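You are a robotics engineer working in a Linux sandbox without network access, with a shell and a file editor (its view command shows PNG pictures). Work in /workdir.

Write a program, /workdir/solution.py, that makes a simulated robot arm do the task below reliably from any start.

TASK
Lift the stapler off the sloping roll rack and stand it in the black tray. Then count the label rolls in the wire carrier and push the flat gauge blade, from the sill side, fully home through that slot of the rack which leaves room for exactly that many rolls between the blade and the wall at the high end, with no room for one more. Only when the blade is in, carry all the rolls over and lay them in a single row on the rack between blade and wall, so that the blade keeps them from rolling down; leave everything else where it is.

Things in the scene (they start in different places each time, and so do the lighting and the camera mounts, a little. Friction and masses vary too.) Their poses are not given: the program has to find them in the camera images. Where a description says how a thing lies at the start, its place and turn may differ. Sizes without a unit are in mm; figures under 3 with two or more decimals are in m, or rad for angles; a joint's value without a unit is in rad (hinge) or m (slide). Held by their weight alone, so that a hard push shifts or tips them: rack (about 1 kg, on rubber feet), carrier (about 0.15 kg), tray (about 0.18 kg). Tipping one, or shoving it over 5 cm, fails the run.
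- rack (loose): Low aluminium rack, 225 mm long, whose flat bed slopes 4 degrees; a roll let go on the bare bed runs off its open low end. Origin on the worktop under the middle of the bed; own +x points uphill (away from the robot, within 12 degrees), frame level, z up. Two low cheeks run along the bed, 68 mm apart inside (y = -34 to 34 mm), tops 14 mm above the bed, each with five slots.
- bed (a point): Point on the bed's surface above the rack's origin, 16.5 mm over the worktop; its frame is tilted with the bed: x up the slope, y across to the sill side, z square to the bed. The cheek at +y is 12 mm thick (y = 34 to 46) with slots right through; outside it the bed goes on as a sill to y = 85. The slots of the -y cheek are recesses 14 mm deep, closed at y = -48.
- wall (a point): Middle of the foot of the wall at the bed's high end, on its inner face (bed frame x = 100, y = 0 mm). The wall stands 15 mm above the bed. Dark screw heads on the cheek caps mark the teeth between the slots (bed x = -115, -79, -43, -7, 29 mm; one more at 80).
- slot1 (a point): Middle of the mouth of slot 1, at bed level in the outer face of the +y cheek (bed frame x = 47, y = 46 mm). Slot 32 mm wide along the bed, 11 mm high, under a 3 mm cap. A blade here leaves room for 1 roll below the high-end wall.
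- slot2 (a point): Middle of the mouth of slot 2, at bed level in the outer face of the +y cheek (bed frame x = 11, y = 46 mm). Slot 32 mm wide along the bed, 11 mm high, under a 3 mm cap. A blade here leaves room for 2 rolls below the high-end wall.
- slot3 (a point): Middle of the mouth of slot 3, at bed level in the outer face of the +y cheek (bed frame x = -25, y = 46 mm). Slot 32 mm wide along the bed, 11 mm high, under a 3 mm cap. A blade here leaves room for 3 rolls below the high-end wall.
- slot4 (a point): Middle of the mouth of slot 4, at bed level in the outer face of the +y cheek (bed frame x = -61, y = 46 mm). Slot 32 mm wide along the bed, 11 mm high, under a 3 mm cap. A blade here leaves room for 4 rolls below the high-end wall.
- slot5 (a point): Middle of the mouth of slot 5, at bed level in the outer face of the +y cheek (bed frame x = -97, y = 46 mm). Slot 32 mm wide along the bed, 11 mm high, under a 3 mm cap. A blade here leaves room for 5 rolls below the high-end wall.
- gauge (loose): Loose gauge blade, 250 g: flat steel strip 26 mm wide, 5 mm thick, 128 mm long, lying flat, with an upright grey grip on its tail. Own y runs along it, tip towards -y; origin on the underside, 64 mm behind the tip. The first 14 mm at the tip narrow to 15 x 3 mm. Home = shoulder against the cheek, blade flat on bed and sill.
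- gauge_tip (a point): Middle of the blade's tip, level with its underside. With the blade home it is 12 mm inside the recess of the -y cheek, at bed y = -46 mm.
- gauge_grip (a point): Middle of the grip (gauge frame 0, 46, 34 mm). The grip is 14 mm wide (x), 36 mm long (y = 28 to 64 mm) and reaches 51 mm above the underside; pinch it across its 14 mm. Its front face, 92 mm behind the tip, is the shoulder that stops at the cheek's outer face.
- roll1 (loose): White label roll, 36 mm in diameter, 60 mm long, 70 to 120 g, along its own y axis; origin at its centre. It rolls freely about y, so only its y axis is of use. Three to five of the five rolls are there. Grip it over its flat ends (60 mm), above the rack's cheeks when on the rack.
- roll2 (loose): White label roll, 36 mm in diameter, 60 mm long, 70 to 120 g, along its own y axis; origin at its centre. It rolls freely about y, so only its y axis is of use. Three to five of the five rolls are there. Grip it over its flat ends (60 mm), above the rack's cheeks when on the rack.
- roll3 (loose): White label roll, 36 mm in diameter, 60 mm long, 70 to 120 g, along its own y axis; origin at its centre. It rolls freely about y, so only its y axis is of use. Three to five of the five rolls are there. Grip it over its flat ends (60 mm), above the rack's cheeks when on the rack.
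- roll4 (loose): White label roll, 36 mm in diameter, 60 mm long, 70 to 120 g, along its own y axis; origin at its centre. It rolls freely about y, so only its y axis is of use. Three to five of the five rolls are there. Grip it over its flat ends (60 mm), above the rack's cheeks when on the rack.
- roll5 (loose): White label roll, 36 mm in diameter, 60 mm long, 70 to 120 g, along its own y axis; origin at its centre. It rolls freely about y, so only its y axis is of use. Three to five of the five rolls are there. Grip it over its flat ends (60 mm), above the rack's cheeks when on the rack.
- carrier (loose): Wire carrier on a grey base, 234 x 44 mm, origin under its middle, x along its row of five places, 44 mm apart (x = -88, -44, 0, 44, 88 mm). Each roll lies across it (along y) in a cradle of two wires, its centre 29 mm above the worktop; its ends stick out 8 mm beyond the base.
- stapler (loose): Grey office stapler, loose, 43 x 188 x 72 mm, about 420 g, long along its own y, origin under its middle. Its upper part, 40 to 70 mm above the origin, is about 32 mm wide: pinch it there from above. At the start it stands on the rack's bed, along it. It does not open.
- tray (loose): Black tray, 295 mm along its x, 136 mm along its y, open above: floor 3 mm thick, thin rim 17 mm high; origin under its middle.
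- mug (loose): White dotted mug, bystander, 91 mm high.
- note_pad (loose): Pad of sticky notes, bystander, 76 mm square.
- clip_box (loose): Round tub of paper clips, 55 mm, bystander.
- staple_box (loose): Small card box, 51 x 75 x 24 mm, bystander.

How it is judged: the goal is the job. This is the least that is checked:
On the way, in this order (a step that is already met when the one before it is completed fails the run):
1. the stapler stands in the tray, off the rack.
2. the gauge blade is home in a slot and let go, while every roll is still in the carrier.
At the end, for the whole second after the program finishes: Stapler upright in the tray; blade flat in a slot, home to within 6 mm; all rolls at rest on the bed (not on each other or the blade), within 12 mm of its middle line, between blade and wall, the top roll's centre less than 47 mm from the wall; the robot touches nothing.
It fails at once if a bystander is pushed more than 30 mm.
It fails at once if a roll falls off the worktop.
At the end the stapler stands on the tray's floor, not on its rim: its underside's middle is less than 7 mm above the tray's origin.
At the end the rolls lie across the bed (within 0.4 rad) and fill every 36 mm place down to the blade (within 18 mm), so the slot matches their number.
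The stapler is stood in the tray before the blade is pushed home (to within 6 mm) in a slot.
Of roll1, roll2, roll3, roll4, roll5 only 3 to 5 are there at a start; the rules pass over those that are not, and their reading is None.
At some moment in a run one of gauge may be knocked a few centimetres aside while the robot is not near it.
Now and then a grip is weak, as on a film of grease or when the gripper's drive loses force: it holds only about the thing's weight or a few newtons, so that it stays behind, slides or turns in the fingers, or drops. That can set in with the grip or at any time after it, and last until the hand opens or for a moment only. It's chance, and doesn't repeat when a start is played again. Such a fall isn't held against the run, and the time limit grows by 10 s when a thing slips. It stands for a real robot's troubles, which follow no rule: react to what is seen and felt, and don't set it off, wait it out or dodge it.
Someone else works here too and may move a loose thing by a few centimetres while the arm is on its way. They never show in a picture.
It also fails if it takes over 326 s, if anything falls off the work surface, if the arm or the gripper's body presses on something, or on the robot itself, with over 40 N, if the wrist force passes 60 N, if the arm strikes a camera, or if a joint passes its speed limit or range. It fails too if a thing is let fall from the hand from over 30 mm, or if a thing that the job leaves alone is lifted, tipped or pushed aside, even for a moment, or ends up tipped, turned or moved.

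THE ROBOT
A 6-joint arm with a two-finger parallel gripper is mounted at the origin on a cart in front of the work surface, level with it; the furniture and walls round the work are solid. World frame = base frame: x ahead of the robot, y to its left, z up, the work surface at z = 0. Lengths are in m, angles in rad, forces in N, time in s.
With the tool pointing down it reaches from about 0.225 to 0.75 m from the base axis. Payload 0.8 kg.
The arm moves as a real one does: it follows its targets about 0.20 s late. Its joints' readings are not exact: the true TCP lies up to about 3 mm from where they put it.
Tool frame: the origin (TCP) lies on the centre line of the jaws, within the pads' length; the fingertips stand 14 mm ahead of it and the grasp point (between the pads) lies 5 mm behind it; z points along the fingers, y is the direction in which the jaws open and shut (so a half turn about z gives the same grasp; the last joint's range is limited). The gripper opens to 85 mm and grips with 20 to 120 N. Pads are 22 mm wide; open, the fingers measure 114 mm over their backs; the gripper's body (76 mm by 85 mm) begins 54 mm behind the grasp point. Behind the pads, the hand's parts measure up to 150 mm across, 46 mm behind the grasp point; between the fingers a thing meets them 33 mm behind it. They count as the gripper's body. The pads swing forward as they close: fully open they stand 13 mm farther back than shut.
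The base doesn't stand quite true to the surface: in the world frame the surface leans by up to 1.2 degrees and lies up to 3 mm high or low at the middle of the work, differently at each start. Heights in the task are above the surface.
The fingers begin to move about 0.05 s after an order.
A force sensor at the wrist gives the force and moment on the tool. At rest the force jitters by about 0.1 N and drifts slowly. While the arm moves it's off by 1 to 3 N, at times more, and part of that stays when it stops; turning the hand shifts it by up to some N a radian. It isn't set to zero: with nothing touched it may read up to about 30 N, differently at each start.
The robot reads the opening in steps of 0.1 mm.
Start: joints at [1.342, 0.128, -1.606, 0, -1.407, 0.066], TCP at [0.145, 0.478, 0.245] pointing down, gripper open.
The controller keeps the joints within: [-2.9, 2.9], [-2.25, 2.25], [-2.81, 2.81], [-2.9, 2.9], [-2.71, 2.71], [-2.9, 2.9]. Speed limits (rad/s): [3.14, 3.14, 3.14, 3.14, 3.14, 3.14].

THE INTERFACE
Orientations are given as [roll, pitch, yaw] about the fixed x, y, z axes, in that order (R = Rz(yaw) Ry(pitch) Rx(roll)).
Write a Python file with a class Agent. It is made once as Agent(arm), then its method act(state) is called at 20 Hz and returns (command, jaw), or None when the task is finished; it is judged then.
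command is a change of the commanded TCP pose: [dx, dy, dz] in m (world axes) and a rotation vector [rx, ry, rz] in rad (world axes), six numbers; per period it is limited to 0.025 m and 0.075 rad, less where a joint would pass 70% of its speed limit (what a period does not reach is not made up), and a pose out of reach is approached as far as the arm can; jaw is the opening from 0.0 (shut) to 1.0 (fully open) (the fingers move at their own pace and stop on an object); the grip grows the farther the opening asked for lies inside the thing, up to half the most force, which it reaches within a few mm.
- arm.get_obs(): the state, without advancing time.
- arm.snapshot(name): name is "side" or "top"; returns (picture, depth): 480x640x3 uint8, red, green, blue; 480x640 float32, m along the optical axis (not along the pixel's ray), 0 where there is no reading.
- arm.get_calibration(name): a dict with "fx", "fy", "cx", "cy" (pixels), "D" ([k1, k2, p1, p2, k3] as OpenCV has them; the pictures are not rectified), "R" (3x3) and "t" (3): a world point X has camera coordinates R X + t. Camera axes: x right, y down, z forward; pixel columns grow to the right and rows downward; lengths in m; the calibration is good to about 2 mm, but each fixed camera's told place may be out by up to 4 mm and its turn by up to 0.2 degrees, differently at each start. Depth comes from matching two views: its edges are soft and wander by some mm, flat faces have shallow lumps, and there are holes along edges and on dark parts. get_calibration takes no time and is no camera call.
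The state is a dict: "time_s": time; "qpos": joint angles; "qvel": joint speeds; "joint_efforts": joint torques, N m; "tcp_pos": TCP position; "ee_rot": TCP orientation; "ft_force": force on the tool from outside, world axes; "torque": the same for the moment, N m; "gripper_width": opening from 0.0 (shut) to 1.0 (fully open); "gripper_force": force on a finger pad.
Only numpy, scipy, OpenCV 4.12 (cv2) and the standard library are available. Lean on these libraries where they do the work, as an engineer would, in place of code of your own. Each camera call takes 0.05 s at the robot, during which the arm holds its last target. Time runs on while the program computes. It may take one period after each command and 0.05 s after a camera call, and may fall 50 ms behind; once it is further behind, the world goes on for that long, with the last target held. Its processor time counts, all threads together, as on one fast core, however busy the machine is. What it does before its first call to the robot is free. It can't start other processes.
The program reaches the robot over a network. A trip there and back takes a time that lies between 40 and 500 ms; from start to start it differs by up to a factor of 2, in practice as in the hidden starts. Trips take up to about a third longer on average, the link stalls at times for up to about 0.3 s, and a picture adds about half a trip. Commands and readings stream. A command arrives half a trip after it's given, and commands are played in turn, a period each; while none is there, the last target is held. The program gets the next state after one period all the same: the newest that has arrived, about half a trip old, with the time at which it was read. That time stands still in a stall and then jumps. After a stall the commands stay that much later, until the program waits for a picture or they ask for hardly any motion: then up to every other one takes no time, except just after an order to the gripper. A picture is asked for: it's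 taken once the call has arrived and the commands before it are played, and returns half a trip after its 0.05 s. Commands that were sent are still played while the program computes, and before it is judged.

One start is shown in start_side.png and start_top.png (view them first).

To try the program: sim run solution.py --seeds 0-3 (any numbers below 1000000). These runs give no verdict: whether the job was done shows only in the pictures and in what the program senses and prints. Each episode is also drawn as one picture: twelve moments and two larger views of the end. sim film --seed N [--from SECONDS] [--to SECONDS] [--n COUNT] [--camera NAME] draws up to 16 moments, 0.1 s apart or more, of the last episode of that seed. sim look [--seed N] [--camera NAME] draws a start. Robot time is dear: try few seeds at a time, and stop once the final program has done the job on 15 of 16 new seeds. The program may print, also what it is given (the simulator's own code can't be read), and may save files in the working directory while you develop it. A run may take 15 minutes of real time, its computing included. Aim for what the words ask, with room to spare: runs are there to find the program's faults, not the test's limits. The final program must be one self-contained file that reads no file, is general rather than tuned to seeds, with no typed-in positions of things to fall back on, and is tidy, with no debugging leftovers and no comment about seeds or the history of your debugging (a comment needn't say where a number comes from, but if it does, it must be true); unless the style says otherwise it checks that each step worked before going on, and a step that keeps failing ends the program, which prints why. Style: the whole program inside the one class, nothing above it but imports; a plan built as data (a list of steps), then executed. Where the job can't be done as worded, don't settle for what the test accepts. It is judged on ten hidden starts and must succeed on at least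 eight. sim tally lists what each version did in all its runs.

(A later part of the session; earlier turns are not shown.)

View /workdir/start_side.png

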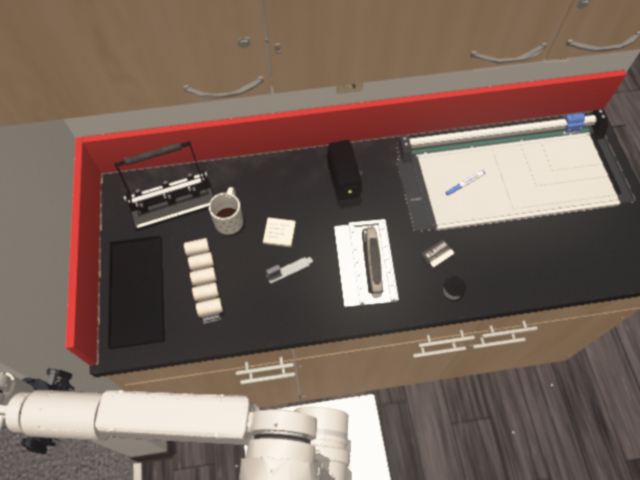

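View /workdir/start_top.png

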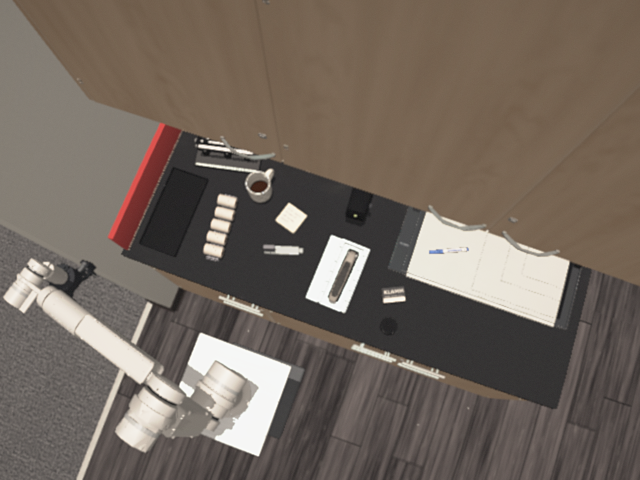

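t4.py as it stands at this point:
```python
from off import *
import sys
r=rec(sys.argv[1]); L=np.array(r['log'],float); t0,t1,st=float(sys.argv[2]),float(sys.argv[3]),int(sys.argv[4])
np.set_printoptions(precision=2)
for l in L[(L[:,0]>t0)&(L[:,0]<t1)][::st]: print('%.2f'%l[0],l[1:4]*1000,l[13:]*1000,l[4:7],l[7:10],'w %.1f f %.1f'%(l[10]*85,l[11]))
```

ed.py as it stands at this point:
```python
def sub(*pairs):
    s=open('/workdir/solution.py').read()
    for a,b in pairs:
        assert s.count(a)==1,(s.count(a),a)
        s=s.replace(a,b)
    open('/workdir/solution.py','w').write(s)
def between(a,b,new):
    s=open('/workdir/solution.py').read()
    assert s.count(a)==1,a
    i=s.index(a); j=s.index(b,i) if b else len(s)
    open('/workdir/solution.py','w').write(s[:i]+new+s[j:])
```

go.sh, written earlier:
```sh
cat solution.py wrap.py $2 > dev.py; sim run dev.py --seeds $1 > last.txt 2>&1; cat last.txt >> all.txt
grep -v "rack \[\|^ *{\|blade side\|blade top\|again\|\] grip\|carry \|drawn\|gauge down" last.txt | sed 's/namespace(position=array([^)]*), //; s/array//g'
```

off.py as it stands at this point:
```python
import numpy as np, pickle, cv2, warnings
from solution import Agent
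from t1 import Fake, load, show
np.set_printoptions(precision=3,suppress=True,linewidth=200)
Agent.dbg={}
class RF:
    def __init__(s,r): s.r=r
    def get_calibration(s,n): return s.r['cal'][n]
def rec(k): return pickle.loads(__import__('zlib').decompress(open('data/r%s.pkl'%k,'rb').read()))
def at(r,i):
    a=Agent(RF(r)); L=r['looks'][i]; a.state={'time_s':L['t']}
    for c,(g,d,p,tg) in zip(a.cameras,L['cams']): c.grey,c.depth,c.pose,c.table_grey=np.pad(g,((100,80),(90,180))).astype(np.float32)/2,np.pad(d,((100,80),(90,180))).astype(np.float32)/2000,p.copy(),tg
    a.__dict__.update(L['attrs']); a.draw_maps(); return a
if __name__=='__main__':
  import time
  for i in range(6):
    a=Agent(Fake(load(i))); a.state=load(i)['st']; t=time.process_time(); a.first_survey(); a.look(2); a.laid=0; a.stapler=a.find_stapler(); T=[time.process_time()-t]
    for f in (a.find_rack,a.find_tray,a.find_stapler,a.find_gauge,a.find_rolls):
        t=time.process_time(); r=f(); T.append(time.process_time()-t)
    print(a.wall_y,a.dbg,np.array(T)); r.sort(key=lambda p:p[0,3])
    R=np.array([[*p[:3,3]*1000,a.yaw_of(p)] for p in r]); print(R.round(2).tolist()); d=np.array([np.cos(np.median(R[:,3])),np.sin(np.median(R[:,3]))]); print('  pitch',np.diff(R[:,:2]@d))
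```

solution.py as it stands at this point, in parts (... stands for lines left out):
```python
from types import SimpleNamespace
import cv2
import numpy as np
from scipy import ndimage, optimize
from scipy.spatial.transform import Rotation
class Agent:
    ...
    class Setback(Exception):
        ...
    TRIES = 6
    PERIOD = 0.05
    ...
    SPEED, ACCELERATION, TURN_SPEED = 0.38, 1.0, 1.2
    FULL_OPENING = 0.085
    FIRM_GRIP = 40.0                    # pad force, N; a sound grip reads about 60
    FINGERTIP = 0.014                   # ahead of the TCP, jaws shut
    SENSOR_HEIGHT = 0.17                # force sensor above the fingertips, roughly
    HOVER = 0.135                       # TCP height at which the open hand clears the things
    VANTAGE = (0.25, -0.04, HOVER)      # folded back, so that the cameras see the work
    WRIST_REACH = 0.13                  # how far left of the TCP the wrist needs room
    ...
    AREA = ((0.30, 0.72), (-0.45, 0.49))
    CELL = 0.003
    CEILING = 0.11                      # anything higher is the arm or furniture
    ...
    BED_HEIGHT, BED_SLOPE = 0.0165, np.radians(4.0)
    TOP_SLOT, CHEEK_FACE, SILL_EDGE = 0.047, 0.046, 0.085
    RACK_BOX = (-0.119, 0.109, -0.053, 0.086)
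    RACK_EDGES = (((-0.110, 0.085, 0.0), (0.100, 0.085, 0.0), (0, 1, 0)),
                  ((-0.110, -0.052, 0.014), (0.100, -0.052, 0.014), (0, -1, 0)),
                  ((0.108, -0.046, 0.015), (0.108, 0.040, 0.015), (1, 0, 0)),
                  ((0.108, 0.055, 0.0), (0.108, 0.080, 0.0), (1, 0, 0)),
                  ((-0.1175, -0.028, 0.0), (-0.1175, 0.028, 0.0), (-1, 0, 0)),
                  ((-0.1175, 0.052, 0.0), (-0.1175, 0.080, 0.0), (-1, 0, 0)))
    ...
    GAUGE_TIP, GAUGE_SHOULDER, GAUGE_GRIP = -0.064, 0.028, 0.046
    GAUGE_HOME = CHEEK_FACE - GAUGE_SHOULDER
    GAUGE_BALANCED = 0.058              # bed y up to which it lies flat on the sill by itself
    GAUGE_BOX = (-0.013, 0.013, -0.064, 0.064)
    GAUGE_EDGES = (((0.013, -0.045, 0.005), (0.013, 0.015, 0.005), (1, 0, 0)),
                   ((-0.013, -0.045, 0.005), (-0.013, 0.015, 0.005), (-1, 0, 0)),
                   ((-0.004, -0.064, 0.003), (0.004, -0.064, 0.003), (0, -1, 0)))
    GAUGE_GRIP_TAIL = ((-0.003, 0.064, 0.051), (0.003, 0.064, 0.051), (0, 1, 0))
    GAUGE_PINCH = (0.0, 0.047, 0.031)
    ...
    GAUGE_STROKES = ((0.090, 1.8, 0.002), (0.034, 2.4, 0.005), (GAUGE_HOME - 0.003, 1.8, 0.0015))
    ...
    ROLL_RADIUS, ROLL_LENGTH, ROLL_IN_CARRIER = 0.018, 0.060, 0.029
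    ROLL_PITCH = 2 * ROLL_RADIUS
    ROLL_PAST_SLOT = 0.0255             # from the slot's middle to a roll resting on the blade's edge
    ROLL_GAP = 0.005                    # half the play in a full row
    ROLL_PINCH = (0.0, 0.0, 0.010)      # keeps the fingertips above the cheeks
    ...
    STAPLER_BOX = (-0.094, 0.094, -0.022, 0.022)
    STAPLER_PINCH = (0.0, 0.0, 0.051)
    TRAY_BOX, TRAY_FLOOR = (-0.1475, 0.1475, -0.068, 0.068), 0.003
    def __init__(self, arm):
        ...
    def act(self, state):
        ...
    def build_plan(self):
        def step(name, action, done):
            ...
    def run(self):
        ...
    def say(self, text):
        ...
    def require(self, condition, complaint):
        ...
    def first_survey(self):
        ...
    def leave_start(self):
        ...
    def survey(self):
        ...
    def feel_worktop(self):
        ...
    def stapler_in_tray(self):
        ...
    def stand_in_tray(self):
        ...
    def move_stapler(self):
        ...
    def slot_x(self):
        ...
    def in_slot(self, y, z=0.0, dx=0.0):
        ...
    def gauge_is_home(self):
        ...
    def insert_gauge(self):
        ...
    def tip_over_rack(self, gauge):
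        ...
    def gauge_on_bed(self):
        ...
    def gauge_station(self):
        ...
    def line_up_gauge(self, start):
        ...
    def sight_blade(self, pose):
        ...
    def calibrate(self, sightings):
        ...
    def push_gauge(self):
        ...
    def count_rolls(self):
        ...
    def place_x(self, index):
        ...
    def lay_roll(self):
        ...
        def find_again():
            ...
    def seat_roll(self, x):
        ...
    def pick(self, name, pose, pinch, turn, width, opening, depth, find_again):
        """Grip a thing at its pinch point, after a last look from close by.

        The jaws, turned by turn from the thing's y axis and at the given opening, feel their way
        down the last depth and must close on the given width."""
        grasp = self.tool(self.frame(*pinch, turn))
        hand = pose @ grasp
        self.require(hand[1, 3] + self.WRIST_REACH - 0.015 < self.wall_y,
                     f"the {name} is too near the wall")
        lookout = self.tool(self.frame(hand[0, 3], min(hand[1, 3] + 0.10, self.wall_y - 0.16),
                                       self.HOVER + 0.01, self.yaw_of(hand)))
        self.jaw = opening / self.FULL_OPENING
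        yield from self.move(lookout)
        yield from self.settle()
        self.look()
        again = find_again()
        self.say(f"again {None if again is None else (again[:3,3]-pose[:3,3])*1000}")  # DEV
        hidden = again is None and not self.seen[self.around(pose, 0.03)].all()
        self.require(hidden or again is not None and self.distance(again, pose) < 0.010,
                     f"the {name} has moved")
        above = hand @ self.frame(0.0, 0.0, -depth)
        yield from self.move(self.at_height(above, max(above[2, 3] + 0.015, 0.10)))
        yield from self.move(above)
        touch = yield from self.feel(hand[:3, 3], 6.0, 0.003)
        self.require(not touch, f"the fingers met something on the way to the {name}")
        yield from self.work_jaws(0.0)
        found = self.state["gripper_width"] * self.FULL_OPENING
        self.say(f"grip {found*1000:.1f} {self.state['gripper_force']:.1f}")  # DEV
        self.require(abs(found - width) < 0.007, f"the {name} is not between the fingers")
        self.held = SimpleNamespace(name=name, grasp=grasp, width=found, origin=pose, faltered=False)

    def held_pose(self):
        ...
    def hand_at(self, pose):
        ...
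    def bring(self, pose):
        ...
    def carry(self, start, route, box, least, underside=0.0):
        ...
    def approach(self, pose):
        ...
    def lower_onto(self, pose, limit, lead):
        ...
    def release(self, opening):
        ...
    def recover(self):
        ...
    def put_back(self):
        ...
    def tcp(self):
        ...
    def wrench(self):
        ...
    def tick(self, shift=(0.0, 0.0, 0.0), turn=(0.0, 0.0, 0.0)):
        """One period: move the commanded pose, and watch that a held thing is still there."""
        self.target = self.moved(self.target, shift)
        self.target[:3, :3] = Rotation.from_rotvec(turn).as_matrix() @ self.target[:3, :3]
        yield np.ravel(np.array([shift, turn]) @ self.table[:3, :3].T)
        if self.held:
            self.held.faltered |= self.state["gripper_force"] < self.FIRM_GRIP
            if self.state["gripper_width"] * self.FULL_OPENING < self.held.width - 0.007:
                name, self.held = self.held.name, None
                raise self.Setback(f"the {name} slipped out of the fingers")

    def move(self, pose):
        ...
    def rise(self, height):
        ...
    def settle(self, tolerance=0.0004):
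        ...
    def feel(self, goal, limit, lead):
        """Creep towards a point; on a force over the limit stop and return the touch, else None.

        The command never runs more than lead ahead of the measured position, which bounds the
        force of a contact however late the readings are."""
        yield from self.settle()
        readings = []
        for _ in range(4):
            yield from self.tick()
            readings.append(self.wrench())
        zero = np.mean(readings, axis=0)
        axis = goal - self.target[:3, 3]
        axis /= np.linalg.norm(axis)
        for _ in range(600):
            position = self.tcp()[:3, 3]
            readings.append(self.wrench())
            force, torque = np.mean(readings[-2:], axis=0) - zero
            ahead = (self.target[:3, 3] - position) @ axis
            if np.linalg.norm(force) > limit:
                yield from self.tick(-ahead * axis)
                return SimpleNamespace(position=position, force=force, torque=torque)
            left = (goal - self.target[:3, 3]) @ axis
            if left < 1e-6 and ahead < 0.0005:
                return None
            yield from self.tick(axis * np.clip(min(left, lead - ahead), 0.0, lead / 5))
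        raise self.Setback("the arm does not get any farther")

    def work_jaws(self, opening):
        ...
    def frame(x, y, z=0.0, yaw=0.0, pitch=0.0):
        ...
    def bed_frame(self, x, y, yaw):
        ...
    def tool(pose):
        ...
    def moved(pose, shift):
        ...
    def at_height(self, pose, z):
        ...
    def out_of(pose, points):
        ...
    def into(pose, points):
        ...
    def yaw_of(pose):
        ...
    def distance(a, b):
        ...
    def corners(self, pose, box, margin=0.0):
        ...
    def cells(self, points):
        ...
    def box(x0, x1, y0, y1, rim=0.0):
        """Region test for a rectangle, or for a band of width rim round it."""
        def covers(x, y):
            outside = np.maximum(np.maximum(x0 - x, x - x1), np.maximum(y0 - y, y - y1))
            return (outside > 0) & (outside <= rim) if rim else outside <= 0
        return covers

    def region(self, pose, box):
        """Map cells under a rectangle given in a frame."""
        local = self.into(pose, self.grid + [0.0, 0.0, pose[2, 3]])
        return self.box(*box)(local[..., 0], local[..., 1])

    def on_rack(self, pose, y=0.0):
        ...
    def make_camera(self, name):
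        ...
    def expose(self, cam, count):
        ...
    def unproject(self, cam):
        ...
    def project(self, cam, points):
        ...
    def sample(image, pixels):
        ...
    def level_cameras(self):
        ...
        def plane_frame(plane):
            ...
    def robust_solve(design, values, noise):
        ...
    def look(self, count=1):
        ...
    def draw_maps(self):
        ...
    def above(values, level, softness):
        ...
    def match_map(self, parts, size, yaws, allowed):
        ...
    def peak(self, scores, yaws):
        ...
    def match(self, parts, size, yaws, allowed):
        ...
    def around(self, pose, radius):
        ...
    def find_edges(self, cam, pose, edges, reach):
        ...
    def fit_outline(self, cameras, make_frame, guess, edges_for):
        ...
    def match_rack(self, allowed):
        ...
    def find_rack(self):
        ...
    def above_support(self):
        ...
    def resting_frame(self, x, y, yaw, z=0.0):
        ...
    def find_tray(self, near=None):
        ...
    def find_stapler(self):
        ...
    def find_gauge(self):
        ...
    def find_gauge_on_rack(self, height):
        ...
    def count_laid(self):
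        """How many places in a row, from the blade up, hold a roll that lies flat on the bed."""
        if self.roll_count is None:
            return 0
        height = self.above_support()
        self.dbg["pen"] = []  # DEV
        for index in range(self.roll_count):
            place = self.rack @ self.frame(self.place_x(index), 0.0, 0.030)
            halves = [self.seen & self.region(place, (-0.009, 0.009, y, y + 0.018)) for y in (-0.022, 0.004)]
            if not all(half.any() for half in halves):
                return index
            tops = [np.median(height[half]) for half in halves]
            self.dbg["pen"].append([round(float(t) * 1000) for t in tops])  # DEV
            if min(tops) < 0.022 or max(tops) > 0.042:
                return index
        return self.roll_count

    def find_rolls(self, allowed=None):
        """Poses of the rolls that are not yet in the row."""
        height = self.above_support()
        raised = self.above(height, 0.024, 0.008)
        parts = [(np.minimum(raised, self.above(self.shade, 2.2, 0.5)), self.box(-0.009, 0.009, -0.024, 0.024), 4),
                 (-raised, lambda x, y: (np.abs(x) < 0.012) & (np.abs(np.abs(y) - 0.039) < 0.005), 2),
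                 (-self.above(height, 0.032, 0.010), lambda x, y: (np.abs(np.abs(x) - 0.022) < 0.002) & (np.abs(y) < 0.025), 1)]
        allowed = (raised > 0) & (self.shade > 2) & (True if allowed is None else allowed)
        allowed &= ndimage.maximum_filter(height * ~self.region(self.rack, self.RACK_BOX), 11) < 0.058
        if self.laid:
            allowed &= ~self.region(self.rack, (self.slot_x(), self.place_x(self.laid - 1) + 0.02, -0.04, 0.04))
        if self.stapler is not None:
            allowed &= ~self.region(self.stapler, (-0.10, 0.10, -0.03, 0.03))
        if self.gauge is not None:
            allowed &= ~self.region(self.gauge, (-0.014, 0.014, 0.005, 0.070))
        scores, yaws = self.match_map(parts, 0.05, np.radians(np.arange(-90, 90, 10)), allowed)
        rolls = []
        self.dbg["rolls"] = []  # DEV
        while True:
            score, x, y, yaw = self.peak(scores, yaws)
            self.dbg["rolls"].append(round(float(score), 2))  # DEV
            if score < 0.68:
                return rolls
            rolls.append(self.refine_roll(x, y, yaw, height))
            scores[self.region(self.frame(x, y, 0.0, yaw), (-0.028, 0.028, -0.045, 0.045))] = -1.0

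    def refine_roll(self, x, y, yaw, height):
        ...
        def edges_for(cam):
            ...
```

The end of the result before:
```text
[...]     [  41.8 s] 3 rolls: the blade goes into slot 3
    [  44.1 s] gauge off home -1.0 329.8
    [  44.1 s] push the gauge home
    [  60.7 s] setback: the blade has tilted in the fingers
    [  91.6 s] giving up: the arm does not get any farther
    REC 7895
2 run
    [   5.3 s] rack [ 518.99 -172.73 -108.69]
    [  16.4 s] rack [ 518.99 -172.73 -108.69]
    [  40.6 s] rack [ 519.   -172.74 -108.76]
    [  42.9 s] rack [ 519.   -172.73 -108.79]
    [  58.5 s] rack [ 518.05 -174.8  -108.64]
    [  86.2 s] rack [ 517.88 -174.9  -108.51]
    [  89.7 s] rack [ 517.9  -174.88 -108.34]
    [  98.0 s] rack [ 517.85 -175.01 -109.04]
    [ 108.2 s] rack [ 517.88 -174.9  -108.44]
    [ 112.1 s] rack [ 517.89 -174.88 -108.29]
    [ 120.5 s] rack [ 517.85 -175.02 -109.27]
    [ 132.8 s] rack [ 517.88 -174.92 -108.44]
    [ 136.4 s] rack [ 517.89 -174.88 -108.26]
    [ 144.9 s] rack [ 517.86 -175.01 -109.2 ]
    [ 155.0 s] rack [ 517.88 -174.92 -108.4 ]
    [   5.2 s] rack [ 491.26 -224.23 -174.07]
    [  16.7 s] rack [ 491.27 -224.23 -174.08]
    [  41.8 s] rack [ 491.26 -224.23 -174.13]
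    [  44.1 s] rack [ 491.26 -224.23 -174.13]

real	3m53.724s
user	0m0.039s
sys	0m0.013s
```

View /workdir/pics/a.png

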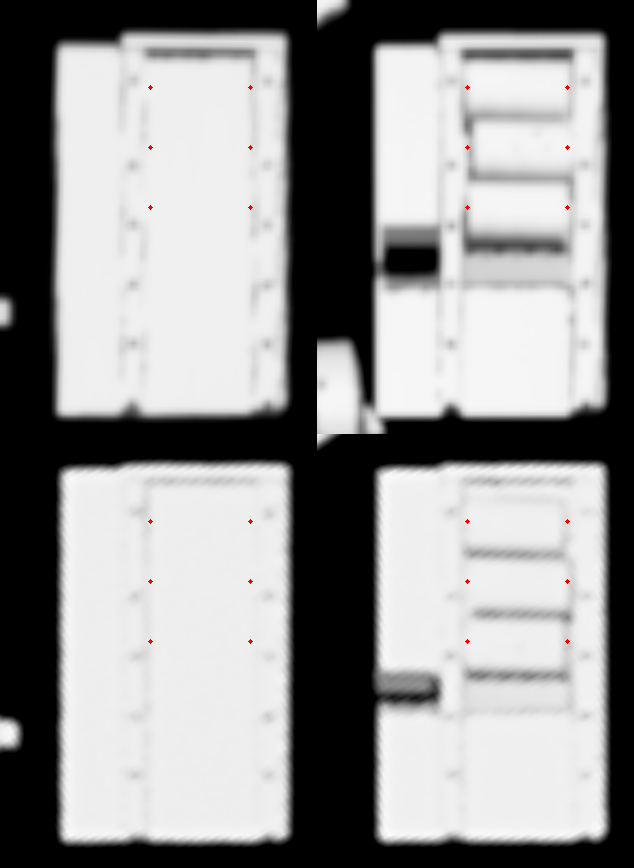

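```bash
cd /workdir; grep -B6 "60.7 s\] setb" last.txt; python3 t4.py 7895 55.5 67 4
```

```text
    [  55.7 s] grip 13.2 63.4
    [  55.7 s] carry 22 tallest 12
    [  58.5 s] blade side [ 0.71 -1.31] yaw 0.0148 h 0.5
    [  58.5 s] blade top [3.77 1.34] yaw 0.0073 h -21.7
    [  60.7 s] blade side [-6.47  9.9 ] yaw -0.0482 h -17.1
    [  60.7 s] blade top [-3.31  5.48] yaw -0.0287 h -17.7
    [  60.7 s] setback: the blade has tilted in the fingers
55.54 [517.61 168.65  31.15] [517.4  168.65  31.  ] [2.68 0.38 5.32] [-0.01 -0.05  0.03] w 16.9 f 0.2
55.74 [517.76 168.72  31.25] [517.4  168.65  32.09] [ 1.81  0.04 11.07] [-0.02  0.05  0.05] w 13.2 f 63.4
55.95 [517.76 168.72  31.25] [517.4  168.65  48.86] [ 1.82 -0.09 10.69] [-0.02  0.04  0.02] w 13.2 f 63.4
56.14 [515.54 167.92  36.  ] [517.4  168.65  53.  ] [ 1.33 -0.79  2.42] [0.01 0.09 0.02] w 13.2 f 62.2
56.34 [517.53 168.72  50.23] [517.29 168.15  53.  ] [ 1.88 -1.44  2.85] [0.01 0.02 0.02] w 13.2 f 62.2
56.38 [517.62 168.76  51.18] [514.71 156.44  53.  ] [ 1.88 -0.65  3.03] [0.01 0.03 0.04] w 13.2 f 62.2
56.74 [517.26 168.62  52.76] [509.14 131.23  53.  ] [ 1.78 -0.38  1.84] [0.03 0.05 0.02] w 13.2 f 62.2
56.94 [516.41 163.21  53.54] [501.61  97.18  53.  ] [ 2.52 -0.41  0.53] [0.06 0.02 0.04] w 13.2 f 62.3
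57.13 [512.39 145.48  53.33] [493.53  60.58  53.  ] [ 2.77 -0.83  2.73] [0.04 0.03 0.02] w 13.2 f 62.2
57.34 [505.82 114.95  53.42] [486.37  28.19  53.  ] [0.09 1.07 2.84] [0.05 0.03 0.01] w 13.2 f 62.2
57.54 [498.17  79.54  53.48] [481.47   6.01  53.  ] [ 0.7  -1.63  0.3 ] [ 0.02  0.03 -0.02] w 13.2 f 62.2
57.74 [490.53  44.91  53.51] [479.73  -1.87  53.  ] [-0.08  0.45  4.03] [ 0.02  0.04 -0.02] w 13.2 f 62.2
57.94 [484.35  17.43  53.5 ] [479.73  -1.87  53.  ] [-0.33 -1.68  1.2 ] [ 0.    0.01 -0.03] w 13.2 f 62.2
58.14 [480.87   2.15  53.46] [479.73  -1.87  53.  ] [-2.35  2.73  1.68] [ 0.01  0.03 -0.04] w 13.2 f 62.2
58.35 [479.99  -1.18  53.17] [479.73  -1.87  53.  ] [-1.55  1.79  1.82] [ 0.06  0.02 -0.05] w 13.2 f 62.2
58.54 [479.84  -1.5   53.07] [479.73  -1.87  53.  ] [-1.6   2.03  2.09] [ 0.05  0.01 -0.04] w 13.2 f 62.2
59.46 [479.86  -1.89  53.12] [479.73  -1.87  53.  ] [-1.34  2.16  2.89] [ 0.04  0.14 -0.06] w 13.0 f 54.4
59.66 [479.86  -1.89  53.12] [479.73  -1.87  53.  ] [-1.55  2.89  3.69] [ 0.01  0.13 -0.07] w 13.0 f 54.4
59.87 [479.85  -1.9   53.12] [479.73  -1.87  53.  ] [-1.11  2.12  2.8 ] [ 0.    0.12 -0.06] w 13.0 f 54.4
60.06 [479.86  -1.9   53.11] [479.73  -1.87  53.  ] [0.32 1.13 3.56] [-0.04  0.12 -0.04] w 13.0 f 54.4
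60.17 [479.85  -1.9   53.11] [479.73  -1.87  53.  ] [-0.37  0.57  2.51] [-0.02  0.1  -0.02] w 13.0 f 54.4
60.47 [479.86  -1.9   53.12] [479.73  -1.87  53.  ] [0.12 0.03 2.58] [-0.04  0.1  -0.01] w 13.0 f 54.4
60.67 [479.86  -1.9   53.11] [479.73  -1.87  53.  ] [-0.08  0.22  2.41] [-0.06  0.1  -0.04] w 13.0 f 54.4
61.57 [479.81  -1.9   53.12] [479.73  -1.87  53.  ] [ 0.35 -0.03  2.6 ] [-0.06  0.01  0.01] w 13.0 f 54.4
61.77 [479.81  -1.91  53.12] [479.73  -1.87  51.  ] [0.24 0.05 2.61] [-0.04  0.03  0.01] w 13.2 f 53.5
61.92 [479.76  -1.91  52.95] [479.73  -1.87  50.45] [ 0.21 -0.3   3.  ] [-0.04  0.02  0.02] w 13.2 f 53.4
62.17 [479.87  -1.89  51.1 ] [479.73  -1.87  48.6 ] [0.83 0.22 3.2 ] [-0.03  0.03  0.01] w 13.2 f 52.8
62.37 [479.83  -1.84  49.89] [479.73  -1.87  47.39] [0.39 0.56 3.1 ] [-0.03  0.04 -0.  ] w 13.2 f 52.4
62.57 [479.74  -1.85  48.42] [479.73  -1.87  45.92] [0.55 0.37 3.3 ] [-0.03  0.05 -0.  ] w 13.2 f 52.0
62.77 [479.75  -1.92  46.9 ] [479.73  -1.87  44.4 ] [ 0.38 -0.17  3.11] [-0.03  0.04  0.03] w 13.2 f 51.5
62.97 [479.76  -1.92  45.56] [479.73  -1.87  43.06] [0.46 0.08 3.49] [-0.05  0.05  0.01] w 13.0 f 51.2
63.17 [479.76  -1.92  44.09] [479.73  -1.87  41.59] [0.29 0.58 3.87] [-0.04  0.06  0.01] w 13.0 f 50.7
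63.37 [479.79  -1.91  42.71] [479.73  -1.87  40.21] [0.32 0.28 3.73] [-0.02  0.05 -0.  ] w 13.0 f 50.4
63.57 [479.8   -1.9   41.27] [479.73  -1.87  38.77] [0.91 0.76 3.6 ] [-0.03  0.03  0.02] w 13.0 f 51.6
63.77 [479.79  -1.91  39.78] [479.73  -1.87  37.28] [0.64 0.39 3.76] [-0.03  0.04  0.  ] w 13.0 f 52.0
63.97 [479.77  -1.91  38.41] [479.73  -1.87  35.91] [0.66 0.46 3.48] [-0.02  0.04 -0.01] w 13.0 f 52.0
64.17 [479.8   -1.91  37.31] [479.73  -1.87  34.81] [-0.87  0.78 10.27] [0.03 0.29 0.  ] w 13.0 f 52.7
64.37 [480.17  -1.89  36.54] [479.73  -1.87  34.04] [-1.38  0.08 11.02] [-0.02  0.42 -0.03] w 13.0 f 54.4
64.57 [480.42  -1.87  35.85] [479.73  -1.87  33.35] [-1.38  0.16 11.16] [-0.02  0.42 -0.05] w 13.0 f 55.8
64.77 [480.52  -1.86  35.08] [479.73  -1.87  32.58] [-1.03  0.69 11.27] [ 0.03  0.42 -0.05] w 13.0 f 57.4
64.97 [480.52  -1.85  34.39] [479.73  -1.87  31.89] [-1.44  0.58 11.66] [ 0.03  0.42 -0.05] w 13.0 f 58.8
65.16 [480.52  -1.85  33.69] [479.73  -1.87  31.19] [-1.68  0.57 11.43] [ 0.02  0.41 -0.04] w 13.2 f 57.2
65.37 [480.52  -1.85  33.05] [479.73  -1.87  30.55] [-1.23  0.66 10.67] [ 0.01  0.39 -0.05] w 13.2 f 53.5
65.56 [480.51  -1.85  32.27] [479.73  -1.87  29.77] [-1.04  0.42 10.99] [ 0.02  0.37 -0.02] w 13.2 f 53.5
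65.77 [480.51  -1.84  31.53] [479.73  -1.87  29.03] [-1.19  0.32 10.49] [ 0.03  0.37 -0.03] w 13.2 f 53.5
65.97 [480.51  -1.85  30.78] [479.73  -1.87  28.28] [-0.66  0.24 10.99] [ 0.01  0.38 -0.04] w 13.3 f 53.5
66.17 [480.51  -1.85  30.04] [479.73  -1.87  28.  ] [-1.17 -0.03 10.7 ] [ 0.01  0.36 -0.05] w 13.3 f 53.5
66.38 [480.51  -1.85  29.34] [479.73  -1.87  28.  ] [-0.92  0.28 10.73] [-0.    0.37 -0.05] w 13.3 f 53.5
66.57 [480.51  -1.85  29.13] [479.73  -1.87  28.  ] [-0.75  0.41 10.36] [ 0.01  0.38 -0.04] w 13.3 f 53.5
66.77 [480.51  -1.85  29.13] [479.73  -1.87  28.  ] [-0.85  0.3  10.8 ] [ 0.01  0.37 -0.04] w 13.3 f 53.5
66.97 [480.51  -1.84  29.13] [479.73  -1.87  28.  ] [-1.    0.26 10.8 ] [-0.    0.35 -0.04] w 13.3 f 53.5
```

```bash
cd /workdir; cat > t9.py <<'E'
from off import *
import glob
for f in glob.glob('data/r*.pkl'):
    L=np.array(rec(f[6:-4])['log'],float); h=L[:,12]>0; e=np.flatnonzero(np.diff(np.r_[0,h,0])).reshape(-1,2)
    for i,j in e:
        w=L[i:j,10]*85; F=L[i:j,11]; n=min(25,j-i)
        print(f[6:-4],'t%.0f w%.1f  lift dw %.2f %.2f F %.0f..%.0f | all dw %.2f %.2f F %.0f..%.0f'%(L[i,0],w[0],w[:n].min()-w[0],w[:n].max()-w[0],F[:n].min(),F[:n].max(),w.min()-w[0],w.max()-w[0],F.min(),F.max()))
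E
python3 t9.py
```

```text
11983 t30 w31.5  lift dw 0.00 0.00 F 57..58 | all dw -0.41 0.00 F 57..63
11983 t59 w13.2  lift dw 0.00 0.00 F 60..61 | all dw 0.00 0.00 F 60..61
11983 t104 w58.2  lift dw -0.14 0.00 F 62..64 | all dw -0.14 0.00 F 62..65
11983 t128 w58.1  lift dw 0.00 0.00 F 62..64 | all dw 0.00 0.00 F 62..65
11983 t151 w58.1  lift dw 0.00 0.00 F 63..64 | all dw 0.00 0.00 F 63..65
11983 t174 w58.1  lift dw 0.00 0.00 F 63..64 | all dw 0.00 0.00 F 63..65
11983 t199 w58.1  lift dw 0.00 0.00 F 63..64 | all dw 0.00 0.00 F 63..65
11844 t25 w31.3  lift dw 0.00 0.00 F 58..59 | all dw 0.00 0.00 F 58..60
11844 t52 w13.3  lift dw 0.00 0.00 F 59..60 | all dw 0.00 0.00 F 59..60
11844 t91 w58.2  lift dw -0.14 0.00 F 61..64 | all dw -0.14 0.00 F 61..64
3415 t179 w31.5  lift dw 0.00 0.00 F 58..59 | all dw -0.55 0.00 F 58..63
6618 t25 w31.3  lift dw 0.00 0.00 F 58..59 | all dw 0.00 0.00 F 58..60
6618 t51 w13.2  lift dw 0.00 0.00 F 61..62 | all dw 0.00 0.00 F 61..62
6618 t88 w58.1  lift dw 0.00 0.00 F 62..64 | all dw 0.00 0.00 F 62..65
6618 t111 w58.1  lift dw 0.00 0.00 F 63..64 | all dw 0.00 0.00 F 63..65
6618 t132 w58.1  lift dw 0.00 0.00 F 63..64 | all dw 0.00 0.00 F 63..65
6618 t154 w58.1  lift dw 0.00 0.00 F 63..64 | all dw 0.00 0.00 F 63..65
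29091 t24 w31.3  lift dw 0.00 0.00 F 58..59 | all dw 0.00 0.00 F 58..59
29091 t51 w13.2  lift dw 0.00 0.00 F 60..61 | all dw 0.00 0.00 F 60..61
29091 t93 w58.2  lift dw -0.14 0.00 F 62..64 | all dw -3.02 3.98 F 0..64
29091 t107 w58.1  lift dw 0.00 0.00 F 63..64 | all dw 0.00 0.00 F 63..65
29091 t129 w58.1  lift dw -3.71 1.51 F 0..63 | all dw -3.71 1.51 F 0..63
29091 t151 w58.1  lift dw 0.00 0.00 F 62..64 | all dw -3.02 3.98 F 0..64
29091 t168 w58.1  lift dw 0.00 1.10 F 23..64 | all dw 0.00 1.10 F 23..64
29091 t190 w58.1  lift dw 0.00 0.00 F 62..64 | all dw 0.00 0.00 F 62..65
29091 t212 w58.1  lift dw 0.00 0.00 F 63..64 | all dw 0.00 0.00 F 63..65
7895 t27 w31.0  lift dw 0.00 0.00 F 59..59 | all dw 0.00 0.00 F 59..60
7895 t56 w13.2  lift dw 0.00 0.00 F 62..63 | all dw -0.14 0.14 F 50..63
17238 t28 w31.2  lift dw -0.14 0.00 F 58..59 | all dw -0.14 0.00 F 58..60
17238 t58 w13.2  lift dw 0.00 0.00 F 62..63 | all dw -0.14 0.00 F 60..67
17238 t78 w13.2  lift dw 0.00 0.69 F 5..63 | all dw 0.00 0.69 F 5..63
17238 t99 w13.2  lift dw 0.00 0.00 F 62..63 | all dw -0.41 3.98 F 0..63
17238 t144 w13.2  lift dw 0.00 0.00 F 60..62 | all dw -0.14 3.98 F 0..62
17238 t183 w13.2  lift dw 0.00 0.00 F 60..61 | all dw 0.00 0.00 F 60..61
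17238 t205 w58.1  lift dw 0.00 0.00 F 62..64 | all dw 0.00 0.00 F 62..65
17238 t229 w58.1  lift dw 0.00 0.00 F 63..64 | all dw 0.00 0.00 F 63..65
17238 t252 w58.1  lift dw -0.14 0.00 F 63..64 | all dw -6.59 3.98 F 0..64
37750 t27 w31.0  lift dw 0.00 0.00 F 59..60 | all dw 0.00 0.00 F 59..60
37750 t54 w13.0  lift dw 0.00 0.00 F 62..63 | all dw 0.00 0.00 F 62..63
37750 t95 w58.1  lift dw 0.00 0.00 F 62..64 | all dw 0.00 0.00 F 62..65
37750 t118 w58.1  lift dw -0.14 0.00 F 62..64 | all dw -0.14 0.00 F 62..65
37750 t142 w58.1  lift dw -0.14 0.00 F 62..64 | all dw -0.14 0.00 F 62..65
```

```bash
cd /workdir; python3 - <<'E'
from ed import *
sub(("""        for _ in range(600):
            position""","""        held_up = 0
        for _ in range(600):
            position"""),
("""            if np.linalg.norm(force) > limit:
""","""            if np.linalg.norm(force) > limit or held_up > 25:
"""),
("""            if left < 1e-6 and ahead < 0.0005:
                return None
""","""            if left < 1e-6:
                if ahead < 0.0005:
                    return None
                held_up += 1
"""),
("Creep towards a point; on a force over the limit stop and return the touch, else None.\n\n        The command",
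 "Creep towards a point. Returns the touch that stops it, or None if it gets there.\n\n        A touch is a force over the limit, or the arm being held up short of the point.\n        The command"),
("""        self.held = SimpleNamespace(name=name, grasp=grasp, width=found, origin=pose, faltered=False)
""","""        firm = max(self.FIRM_GRIP, self.state["gripper_force"] - 5.0)
        self.held = SimpleNamespace(name=name, grasp=grasp, width=found, origin=pose,
                                    firm=firm, faltered=False)
"""),
('self.state["gripper_force"] < self.FIRM_GRIP','self.state["gripper_force"] < self.held.firm'),
("""        allowed &= ndimage.maximum_filter(height * ~self.region(self.rack, self.RACK_BOX), 11) < 0.058
        if self.laid:
            allowed &= ~self.region(self.rack, (self.slot_x(), self.place_x(self.laid - 1) + 0.02, -0.04, 0.04))
""","""        off_rack = ~self.region(self.rack, self.RACK_BOX)
        allowed &= ndimage.maximum_filter(height * off_rack, 11) < 0.058    # taller is not a roll
        if self.laid:
            row = (self.slot_x(), self.place_x(self.laid - 1) + 0.02, -0.04, 0.04)
            allowed &= ~self.region(self.rack, row)
"""),
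("""        parts = [(np.minimum(raised, self.above(self.shade, 2.2, 0.5)), self.box(-0.009, 0.009, -0.024, 0.024), 4),
                 (-raised, lambda x, y: (np.abs(x) < 0.012) & (np.abs(np.abs(y) - 0.039) < 0.005), 2),
                 (-self.above(height, 0.032, 0.010), lambda x, y: (np.abs(np.abs(x) - 0.022) < 0.002) & (np.abs(y) < 0.025), 1)]
""","""        white = self.above(self.shade, 2.2, 0.5)
        parts = [(np.minimum(raised, white), self.box(-0.009, 0.009, -0.024, 0.024), 4),
                 (-raised, self.mirrored(0.0, 0.012, 0.034, 0.044), 2),
                 (-self.above(height, 0.032, 0.010), self.mirrored(0.020, 0.024, 0.0, 0.025), 1)]
"""),
("    def region(self, pose, box):","""    def mirrored(self, x0, x1, y0, y1):
        \"\"\"Region test for a rectangle and its mirror images in both axes.\"\"\"
        return lambda x, y: self.box(x0, x1, y0, y1)(np.abs(x), np.abs(y))

    def region(self, pose, box):"""),
("""            halves = [self.seen & self.region(place, (-0.009, 0.009, y, y + 0.018)) for y in (-0.022, 0.004)]
""","""            halves = [self.seen & self.region(place, (-0.009, 0.009, y, y + 0.018))
                      for y in (-0.022, 0.004)]
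"""),
)
E
cp solution.py with_prints.py; grep -v "# DEV" with_prints.py > solution.py; sed -i 's/cat solution.py/cat with_prints.py/' go.sh; sed -i 's/from solution import/from with_prints import/' off.py; sed -i "s#/workdir/solution.py#/workdir/with_prints.py#g" ed.py; awk 'length>104' solution.py; sed -n '500,$p' solution.py | head -150; time sim run solution.py --seeds 100-107 | tee final1.txt
```

```text
            touch = yield from self.lower_onto(self.rack @ self.frame(x, y, self.ROLL_RADIUS), 3.0, 0.002)
        return (yield from self.feel(self.hand_at(pose @ self.frame(0.0, 0.0, -0.003))[:3, 3],
                                     limit, lead))

    def release(self, opening):
        self.held = None
        yield from self.work_jaws(opening)
        yield from self.move(self.target @ self.frame(0.0, 0.0, -0.04))

    def recover(self):
        """Free the hand: a thing still held is put down, not dropped."""
        try:
            if self.held is not None:
                yield from self.put_back()
        except self.Setback:
            if self.held is not None:
                raise
        yield from self.release(min(self.state["gripper_width"] * self.FULL_OPENING + 0.03,
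                                    self.FULL_OPENING))

    def put_back(self):
        """Set the gauge down on the worktop, anything else where it came from."""
        pose, place = self.held_pose(), self.held.origin
        height = 0.10
        if self.held.name == "gauge":
            place, height = self.frame(*pose[:2, 3], 0.0, self.yaw_of(pose)), 0.025
            if self.tip_over_rack(pose):
                way_out = self.SILL_EDGE + 0.085 - self.gauge_on_bed()[1]
                yield from self.bring(pose @ self.frame(0.0, 0.0, 0.001))
                yield from self.bring(pose @ self.frame(0.0, way_out, 0.001))
                place = self.at_height(self.gauge_station(), 0.0)
        if self.distance(pose, place) > 0.010:
            yield from self.bring(self.at_height(self.held_pose(), height))
            yield from self.bring(self.at_height(place, height))
        yield from self.approach(place)
        yield from self.lower_onto(place, 10.0, 0.0025)

    # ------------------------------------------------------------------ motion

    def tcp(self):
        pose = self.frame(*self.state["tcp_pos"])
        pose[:3, :3] = Rotation.from_euler("xyz", self.state["ee_rot"]).as_matrix()
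        return np.linalg.inv(self.table) @ pose

    def wrench(self):
        return np.array([self.state["ft_force"], self.state["torque"]]) @ self.table[:3, :3]

    def tick(self, shift=(0.0, 0.0, 0.0), turn=(0.0, 0.0, 0.0)):
        """One period: move the commanded pose, and watch that a held thing is still there."""
        self.target = self.moved(self.target, shift)
        self.target[:3, :3] = Rotation.from_rotvec(turn).as_matrix() @ self.target[:3, :3]
        yield np.ravel(np.array([shift, turn]) @ self.table[:3, :3].T)
        if self.held:
            self.held.faltered |= self.state["gripper_force"] < self.held.firm
            if self.state["gripper_width"] * self.FULL_OPENING < self.held.width - 0.007:
                name, self.held = self.held.name, None
                raise self.Setback(f"the {name} slipped out of the fingers")

    def move(self, pose):
        """Command a smooth straight move; the arm is still catching up when this returns."""
        shift = pose[:3, 3] - self.target[:3, 3]
        turn = Rotation.from_matrix(pose[:3, :3] @ self.target[:3, :3].T).as_rotvec()
        length, angle = np.linalg.norm(shift), np.linalg.norm(turn)
        duration = np.pi * max(length / self.SPEED / 2, np.sqrt(length / self.ACCELERATION / 2),
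                               angle / self.TURN_SPEED / 2, np.sqrt(angle / 8))
        phase = np.linspace(0.0, np.pi, int(duration / self.PERIOD) + 2)
        for share in np.diff(-np.cos(phase)) / 2:
            yield from self.tick(share * shift, share * turn)

    def rise(self, height):
        if self.target[2, 3] < height:
            yield from self.move(self.at_height(self.target, height))

    def settle(self, tolerance=0.0004):
        """Wait for the arm to reach the commanded pose. If it comes to rest anywhere else,
        that pose is taken as the commanded one from then on."""
        trail = {}
        for waited in range(100):
            tcp = self.tcp()
            error = np.linalg.inv(tcp) @ self.target
            miss = np.linalg.norm(error[:3, 3])
            if miss < tolerance and Rotation.from_matrix(error[:3, :3]).magnitude() < 8 * tolerance:
                return
            trail[self.state["time_s"]] = tcp[:3, 3]
            recent = list(trail.values())[-5:]
            if waited > 20 and np.ptp(recent, axis=0).max() < 0.0001 and len(trail) > 15:
                break
            yield from self.tick()
        self.target = tcp
        self.require(miss < 0.003, "the arm does not reach its target")

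    def feel(self, goal, limit, lead):
        """Creep towards a point. Returns the touch that stops it, or None if it gets there.

        A touch is a force over the limit, or the arm being held up short of the point.
        The command never runs more than lead ahead of the measured position, which bounds the
        force of a contact however late the readings are."""
        yield from self.settle()
        readings = []
        for _ in range(4):
            yield from self.tick()
            readings.append(self.wrench())
        zero = np.mean(readings, axis=0)
        axis = goal - self.target[:3, 3]
        axis /= np.linalg.norm(axis)
        held_up = 0
        for _ in range(600):
            position = self.tcp()[:3, 3]
            readings.append(self.wrench())
            force, torque = np.mean(readings[-2:], axis=0) - zero
            ahead = (self.target[:3, 3] - position) @ axis
            if np.linalg.norm(force) > limit or held_up > 25:
                yield from self.tick(-ahead * axis)
                return SimpleNamespace(position=position, force=force, torque=torque)
            left = (goal - self.target[:3, 3]) @ axis
            if left < 1e-6:
                if ahead < 0.0005:
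                    return None
                held_up += 1
            yield from self.tick(axis * np.clip(min(left, lead - ahead), 0.0, lead / 5))
        raise self.Setback("the arm does not get any farther")

    def work_jaws(self, opening):
        """Order an opening and wait until the fingers have come to rest."""
        self.jaw = opening / self.FULL_OPENING
        widths = {}
        first = self.state["gripper_width"]
        for _ in range(40):
            yield from self.tick()
            widths[self.state["time_s"]] = self.state["gripper_width"]
            recent = list(widths.values())[-4:]
            if len(recent) == 4 and np.ptp(recent) < 0.004 and abs(recent[-1] - first) > 0.02:
                return

    # ------------------------------------------------------------------ geometry

    @staticmethod
    def frame(x, y, z=0.0, yaw=0.0, pitch=0.0):
        """Pose moved to (x, y, z), turned about z, then about its own y."""
        pose = np.eye(4)
        pose[:3, :3] = Rotation.from_euler("ZY", [yaw, pitch]).as_matrix()
        pose[:3, 3] = x, y, z
        return pose

    def bed_frame(self, x, y, yaw):
        return self.frame(x, y, self.BED_HEIGHT, yaw, -self.BED_SLOPE)

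    @staticmethod
    def tool(pose):
        """The TCP pose that points down a frame's z axis, with the jaws along its y."""
        return pose @ np.diag([1.0, -1.0, -1.0, 1.0])
seed 100: ran (218.37 s, 11.11 s of it while the program computed)
  peaks (forces smoothed over 0.04 s; joint_speed as a share of its limit): {'wrist_N': 11.8, 'joint_speed': 0.42}; upsets: ['gauge knocked at 19.3 s']
  printed:
    [   5.0 s] feel the worktop
    [  14.8 s] stand the stapler in the tray
    [  40.0 s] count the rolls
    [  40.0 s] 5 rolls: the blade goes into slot 5
    [  42.5 s] push the gauge home
    [  85.6 s] lay roll 1
    [ 108.2 s] lay roll 2
    [ 131.0 s] lay roll 3
    [ 154.0 s] lay roll 4
    [ 177.2 s] lay roll 5
    [ 188.3 s] setback: the roll slipped out of the fingers
    [ 192.3 s] lay roll 5
    [ 215.6 s] done: 5 rolls lie between blade and wall
seed 101: ran (179.73 s, 9.17 s of it while the program computed)
  peaks (forces smoothed over 0.04 s; joint_speed as a share of its limit): {'wrist_N': 19.92, 'joint_speed': 0.43}; upsets: ['gauge knocked at 32.3 s']
  printed:
    [   4.9 s] feel the worktop
    [  15.3 s] stand the stapler in the tray
    [  40.9 s] count the rolls
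    [  40.9 s] 3 rolls: the blade goes into slot 3
    [  43.0 s] push the gauge home
    [  85.9 s] lay roll 1
    [  96.4 s] setback: the grip on the roll gave way in lifting
    [ 107.4 s] lay roll 1
    [ 130.4 s] lay roll 2
    [ 153.7 s] lay roll 3
    [ 176.9 s] done: 3 rolls lie between blade and wall
seed 102: ran (211.1 s, 9.72 s of it while the program computed)
  peaks (forces smoothed over 0.04 s; joint_speed as a share of its limit): {'wrist_N': 13.8, 'joint_speed': 0.39}; upsets: ['tray was moved 26 mm at 31.1 s', 'gauge knocked at 88.8 s']
  printed:
    [   5.2 s] feel the worktop
    [  17.1 s] stand the stapler in the tray
    [  42.9 s] count the rolls
    [  42.9 s] 5 rolls: the blade goes into slot 5
    [  45.6 s] push the gauge home
    [  89.6 s] lay roll 1
    [ 113.6 s] lay roll 2
    [ 136.5 s] lay roll 3
    [ 159.9 s] lay roll 4
    [ 183.4 s] lay roll 5
    [ 208.2 s] done: 5 rolls lie between blade and wall
seed 103: ran (220.74 s, 10.42 s of it while the program computed)
  peaks (forces smoothed over 0.04 s; joint_speed as a share of its limit): {'wrist_N': 13.75, 'joint_speed': 0.44}; upsets: ['tray was moved 18 mm at 29.8 s', 'gauge knocked at 35.3 s']
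  printed:
    [   5.2 s] feel the worktop
    [  16.1 s] stand the stapler in the tray
    [  42.4 s] count the rolls
    [  42.4 s] 5 rolls: the blade goes into slot 5
    [  44.8 s] push the gauge home
    [  89.5 s] lay roll 1
    [ 111.0 s] lay roll 2
    [ 132.0 s] lay roll 3
    [ 153.2 s] lay roll 4
    [ 163.2 s] setback: the grip on the roll gave way in lifting
    [ 173.5 s] lay roll 4
    [ 195.6 s] lay roll 5
    [ 218.1 s] done: 5 rolls lie between blade and wall
seed 104: ran (151.08 s, 8.25 s of it while the program computed)
  peaks (forces smoothed over 0.04 s; joint_speed as a share of its limit): {'wrist_N': 12.15, 'joint_speed': 0.38}; upsets: ['gauge knocked at 29.8 s']
  printed:
    [   4.8 s] feel the worktop
    [  14.4 s] stand the stapler in the tray
    [  38.1 s] count the rolls
    [  38.1 s] 3 rolls: the blade goes into slot 3
    [  40.4 s] push the gauge home
    [  83.5 s] lay roll 1
    [ 104.8 s] lay roll 2
    [ 126.0 s] lay roll 3
    [ 148.2 s] done: 3 rolls lie between blade and wall
seed 105: ran (209.36 s, 11.97 s of it while the program computed)
  peaks (forces smoothed over 0.04 s; joint_speed as a share of its limit): {'wrist_N': 15.56, 'joint_speed': 0.39}; upsets: ['tray was moved 29 mm at 28.0 s', 'gauge knocked at 47.3 s']
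  printed:
    [   4.9 s] feel the worktop
    [  14.7 s] stand the stapler in the tray
    [  39.8 s] count the rolls
    [  39.8 s] 5 rolls: the blade goes into slot 5
    [  41.9 s] push the gauge home
    [  53.8 s] setback: the gauge is not between the fingers
    [  58.1 s] push the gauge home
    [  98.6 s] lay roll 1
    [ 120.4 s] lay roll 2
    [ 142.0 s] lay roll 3
    [ 163.0 s] lay roll 4
    [ 184.5 s] lay roll 5
    [ 206.7 s] done: 5 rolls lie between blade and wall
seed 106: ran (180.92 s, 8.39 s of it while the program computed)
  peaks (forces smoothed over 0.04 s; joint_speed as a share of its limit): {'wrist_N': 12.22, 'joint_speed': 0.39}; upsets: ['gauge knocked at 86.2 s']
  printed:
    [   5.4 s] feel the worktop
    [  17.3 s] stand the stapler in the tray
    [  42.8 s] count the rolls
    [  42.8 s] 3 rolls: the blade goes into slot 3
    [  45.0 s] push the gauge home
    [  87.4 s] lay roll 1
    [ 110.9 s] lay roll 2
    [ 133.6 s] lay roll 3
    [ 144.3 s] setback: the grip on the roll gave way in lifting
    [ 155.2 s] lay roll 3
    [ 178.1 s] done: 3 rolls lie between blade and wall
seed 107: ran (195.2 s, 9.99 s of it while the program computed)
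  peaks (forces smoothed over 0.04 s; joint_speed as a share of its limit): {'wrist_N': 13.66, 'joint_speed': 0.41}; upsets: ['gauge knocked at 18.8 s']
  printed:
    [   4.8 s] feel the worktop
    [  14.7 s] stand the stapler in the tray
    [  39.3 s] count the rolls
    [  39.3 s] 3 rolls: the blade goes into slot 3
    [  41.5 s] push the gauge home
    [  56.9 s] setback: the blade has tilted in the fingers
    [  64.6 s] push the gauge home
    [  76.7 s] setback: the grip on the gauge gave way in lifting
    [  85.2 s] push the gauge home
    [ 128.3 s] lay roll 1
    [ 149.9 s] lay roll 2
    [ 171.0 s] lay roll 3
    [ 192.7 s] done: 3 rolls lie between blade and wall
seed 100 drawn, picture: /workdir/pics/film_32_100.png
seed 101 drawn, picture: /workdir/pics/film_32_101.png
seed 102 drawn, picture: /workdir/pics/film_32_102.png
seed 103 drawn, picture: /workdir/pics/film_32_103.png
seed 104 drawn, picture: /workdir/pics/film_32_104.png
seed 105 drawn, picture: /workdir/pics/film_32_105.png
seed 106 drawn, picture: /workdir/pics/film_32_106.png
seed 107 drawn, picture: /workdir/pics/film_32_107.png
8 run

real	11m26.502s
user	0m0.030s
sys	0m0.007s
```

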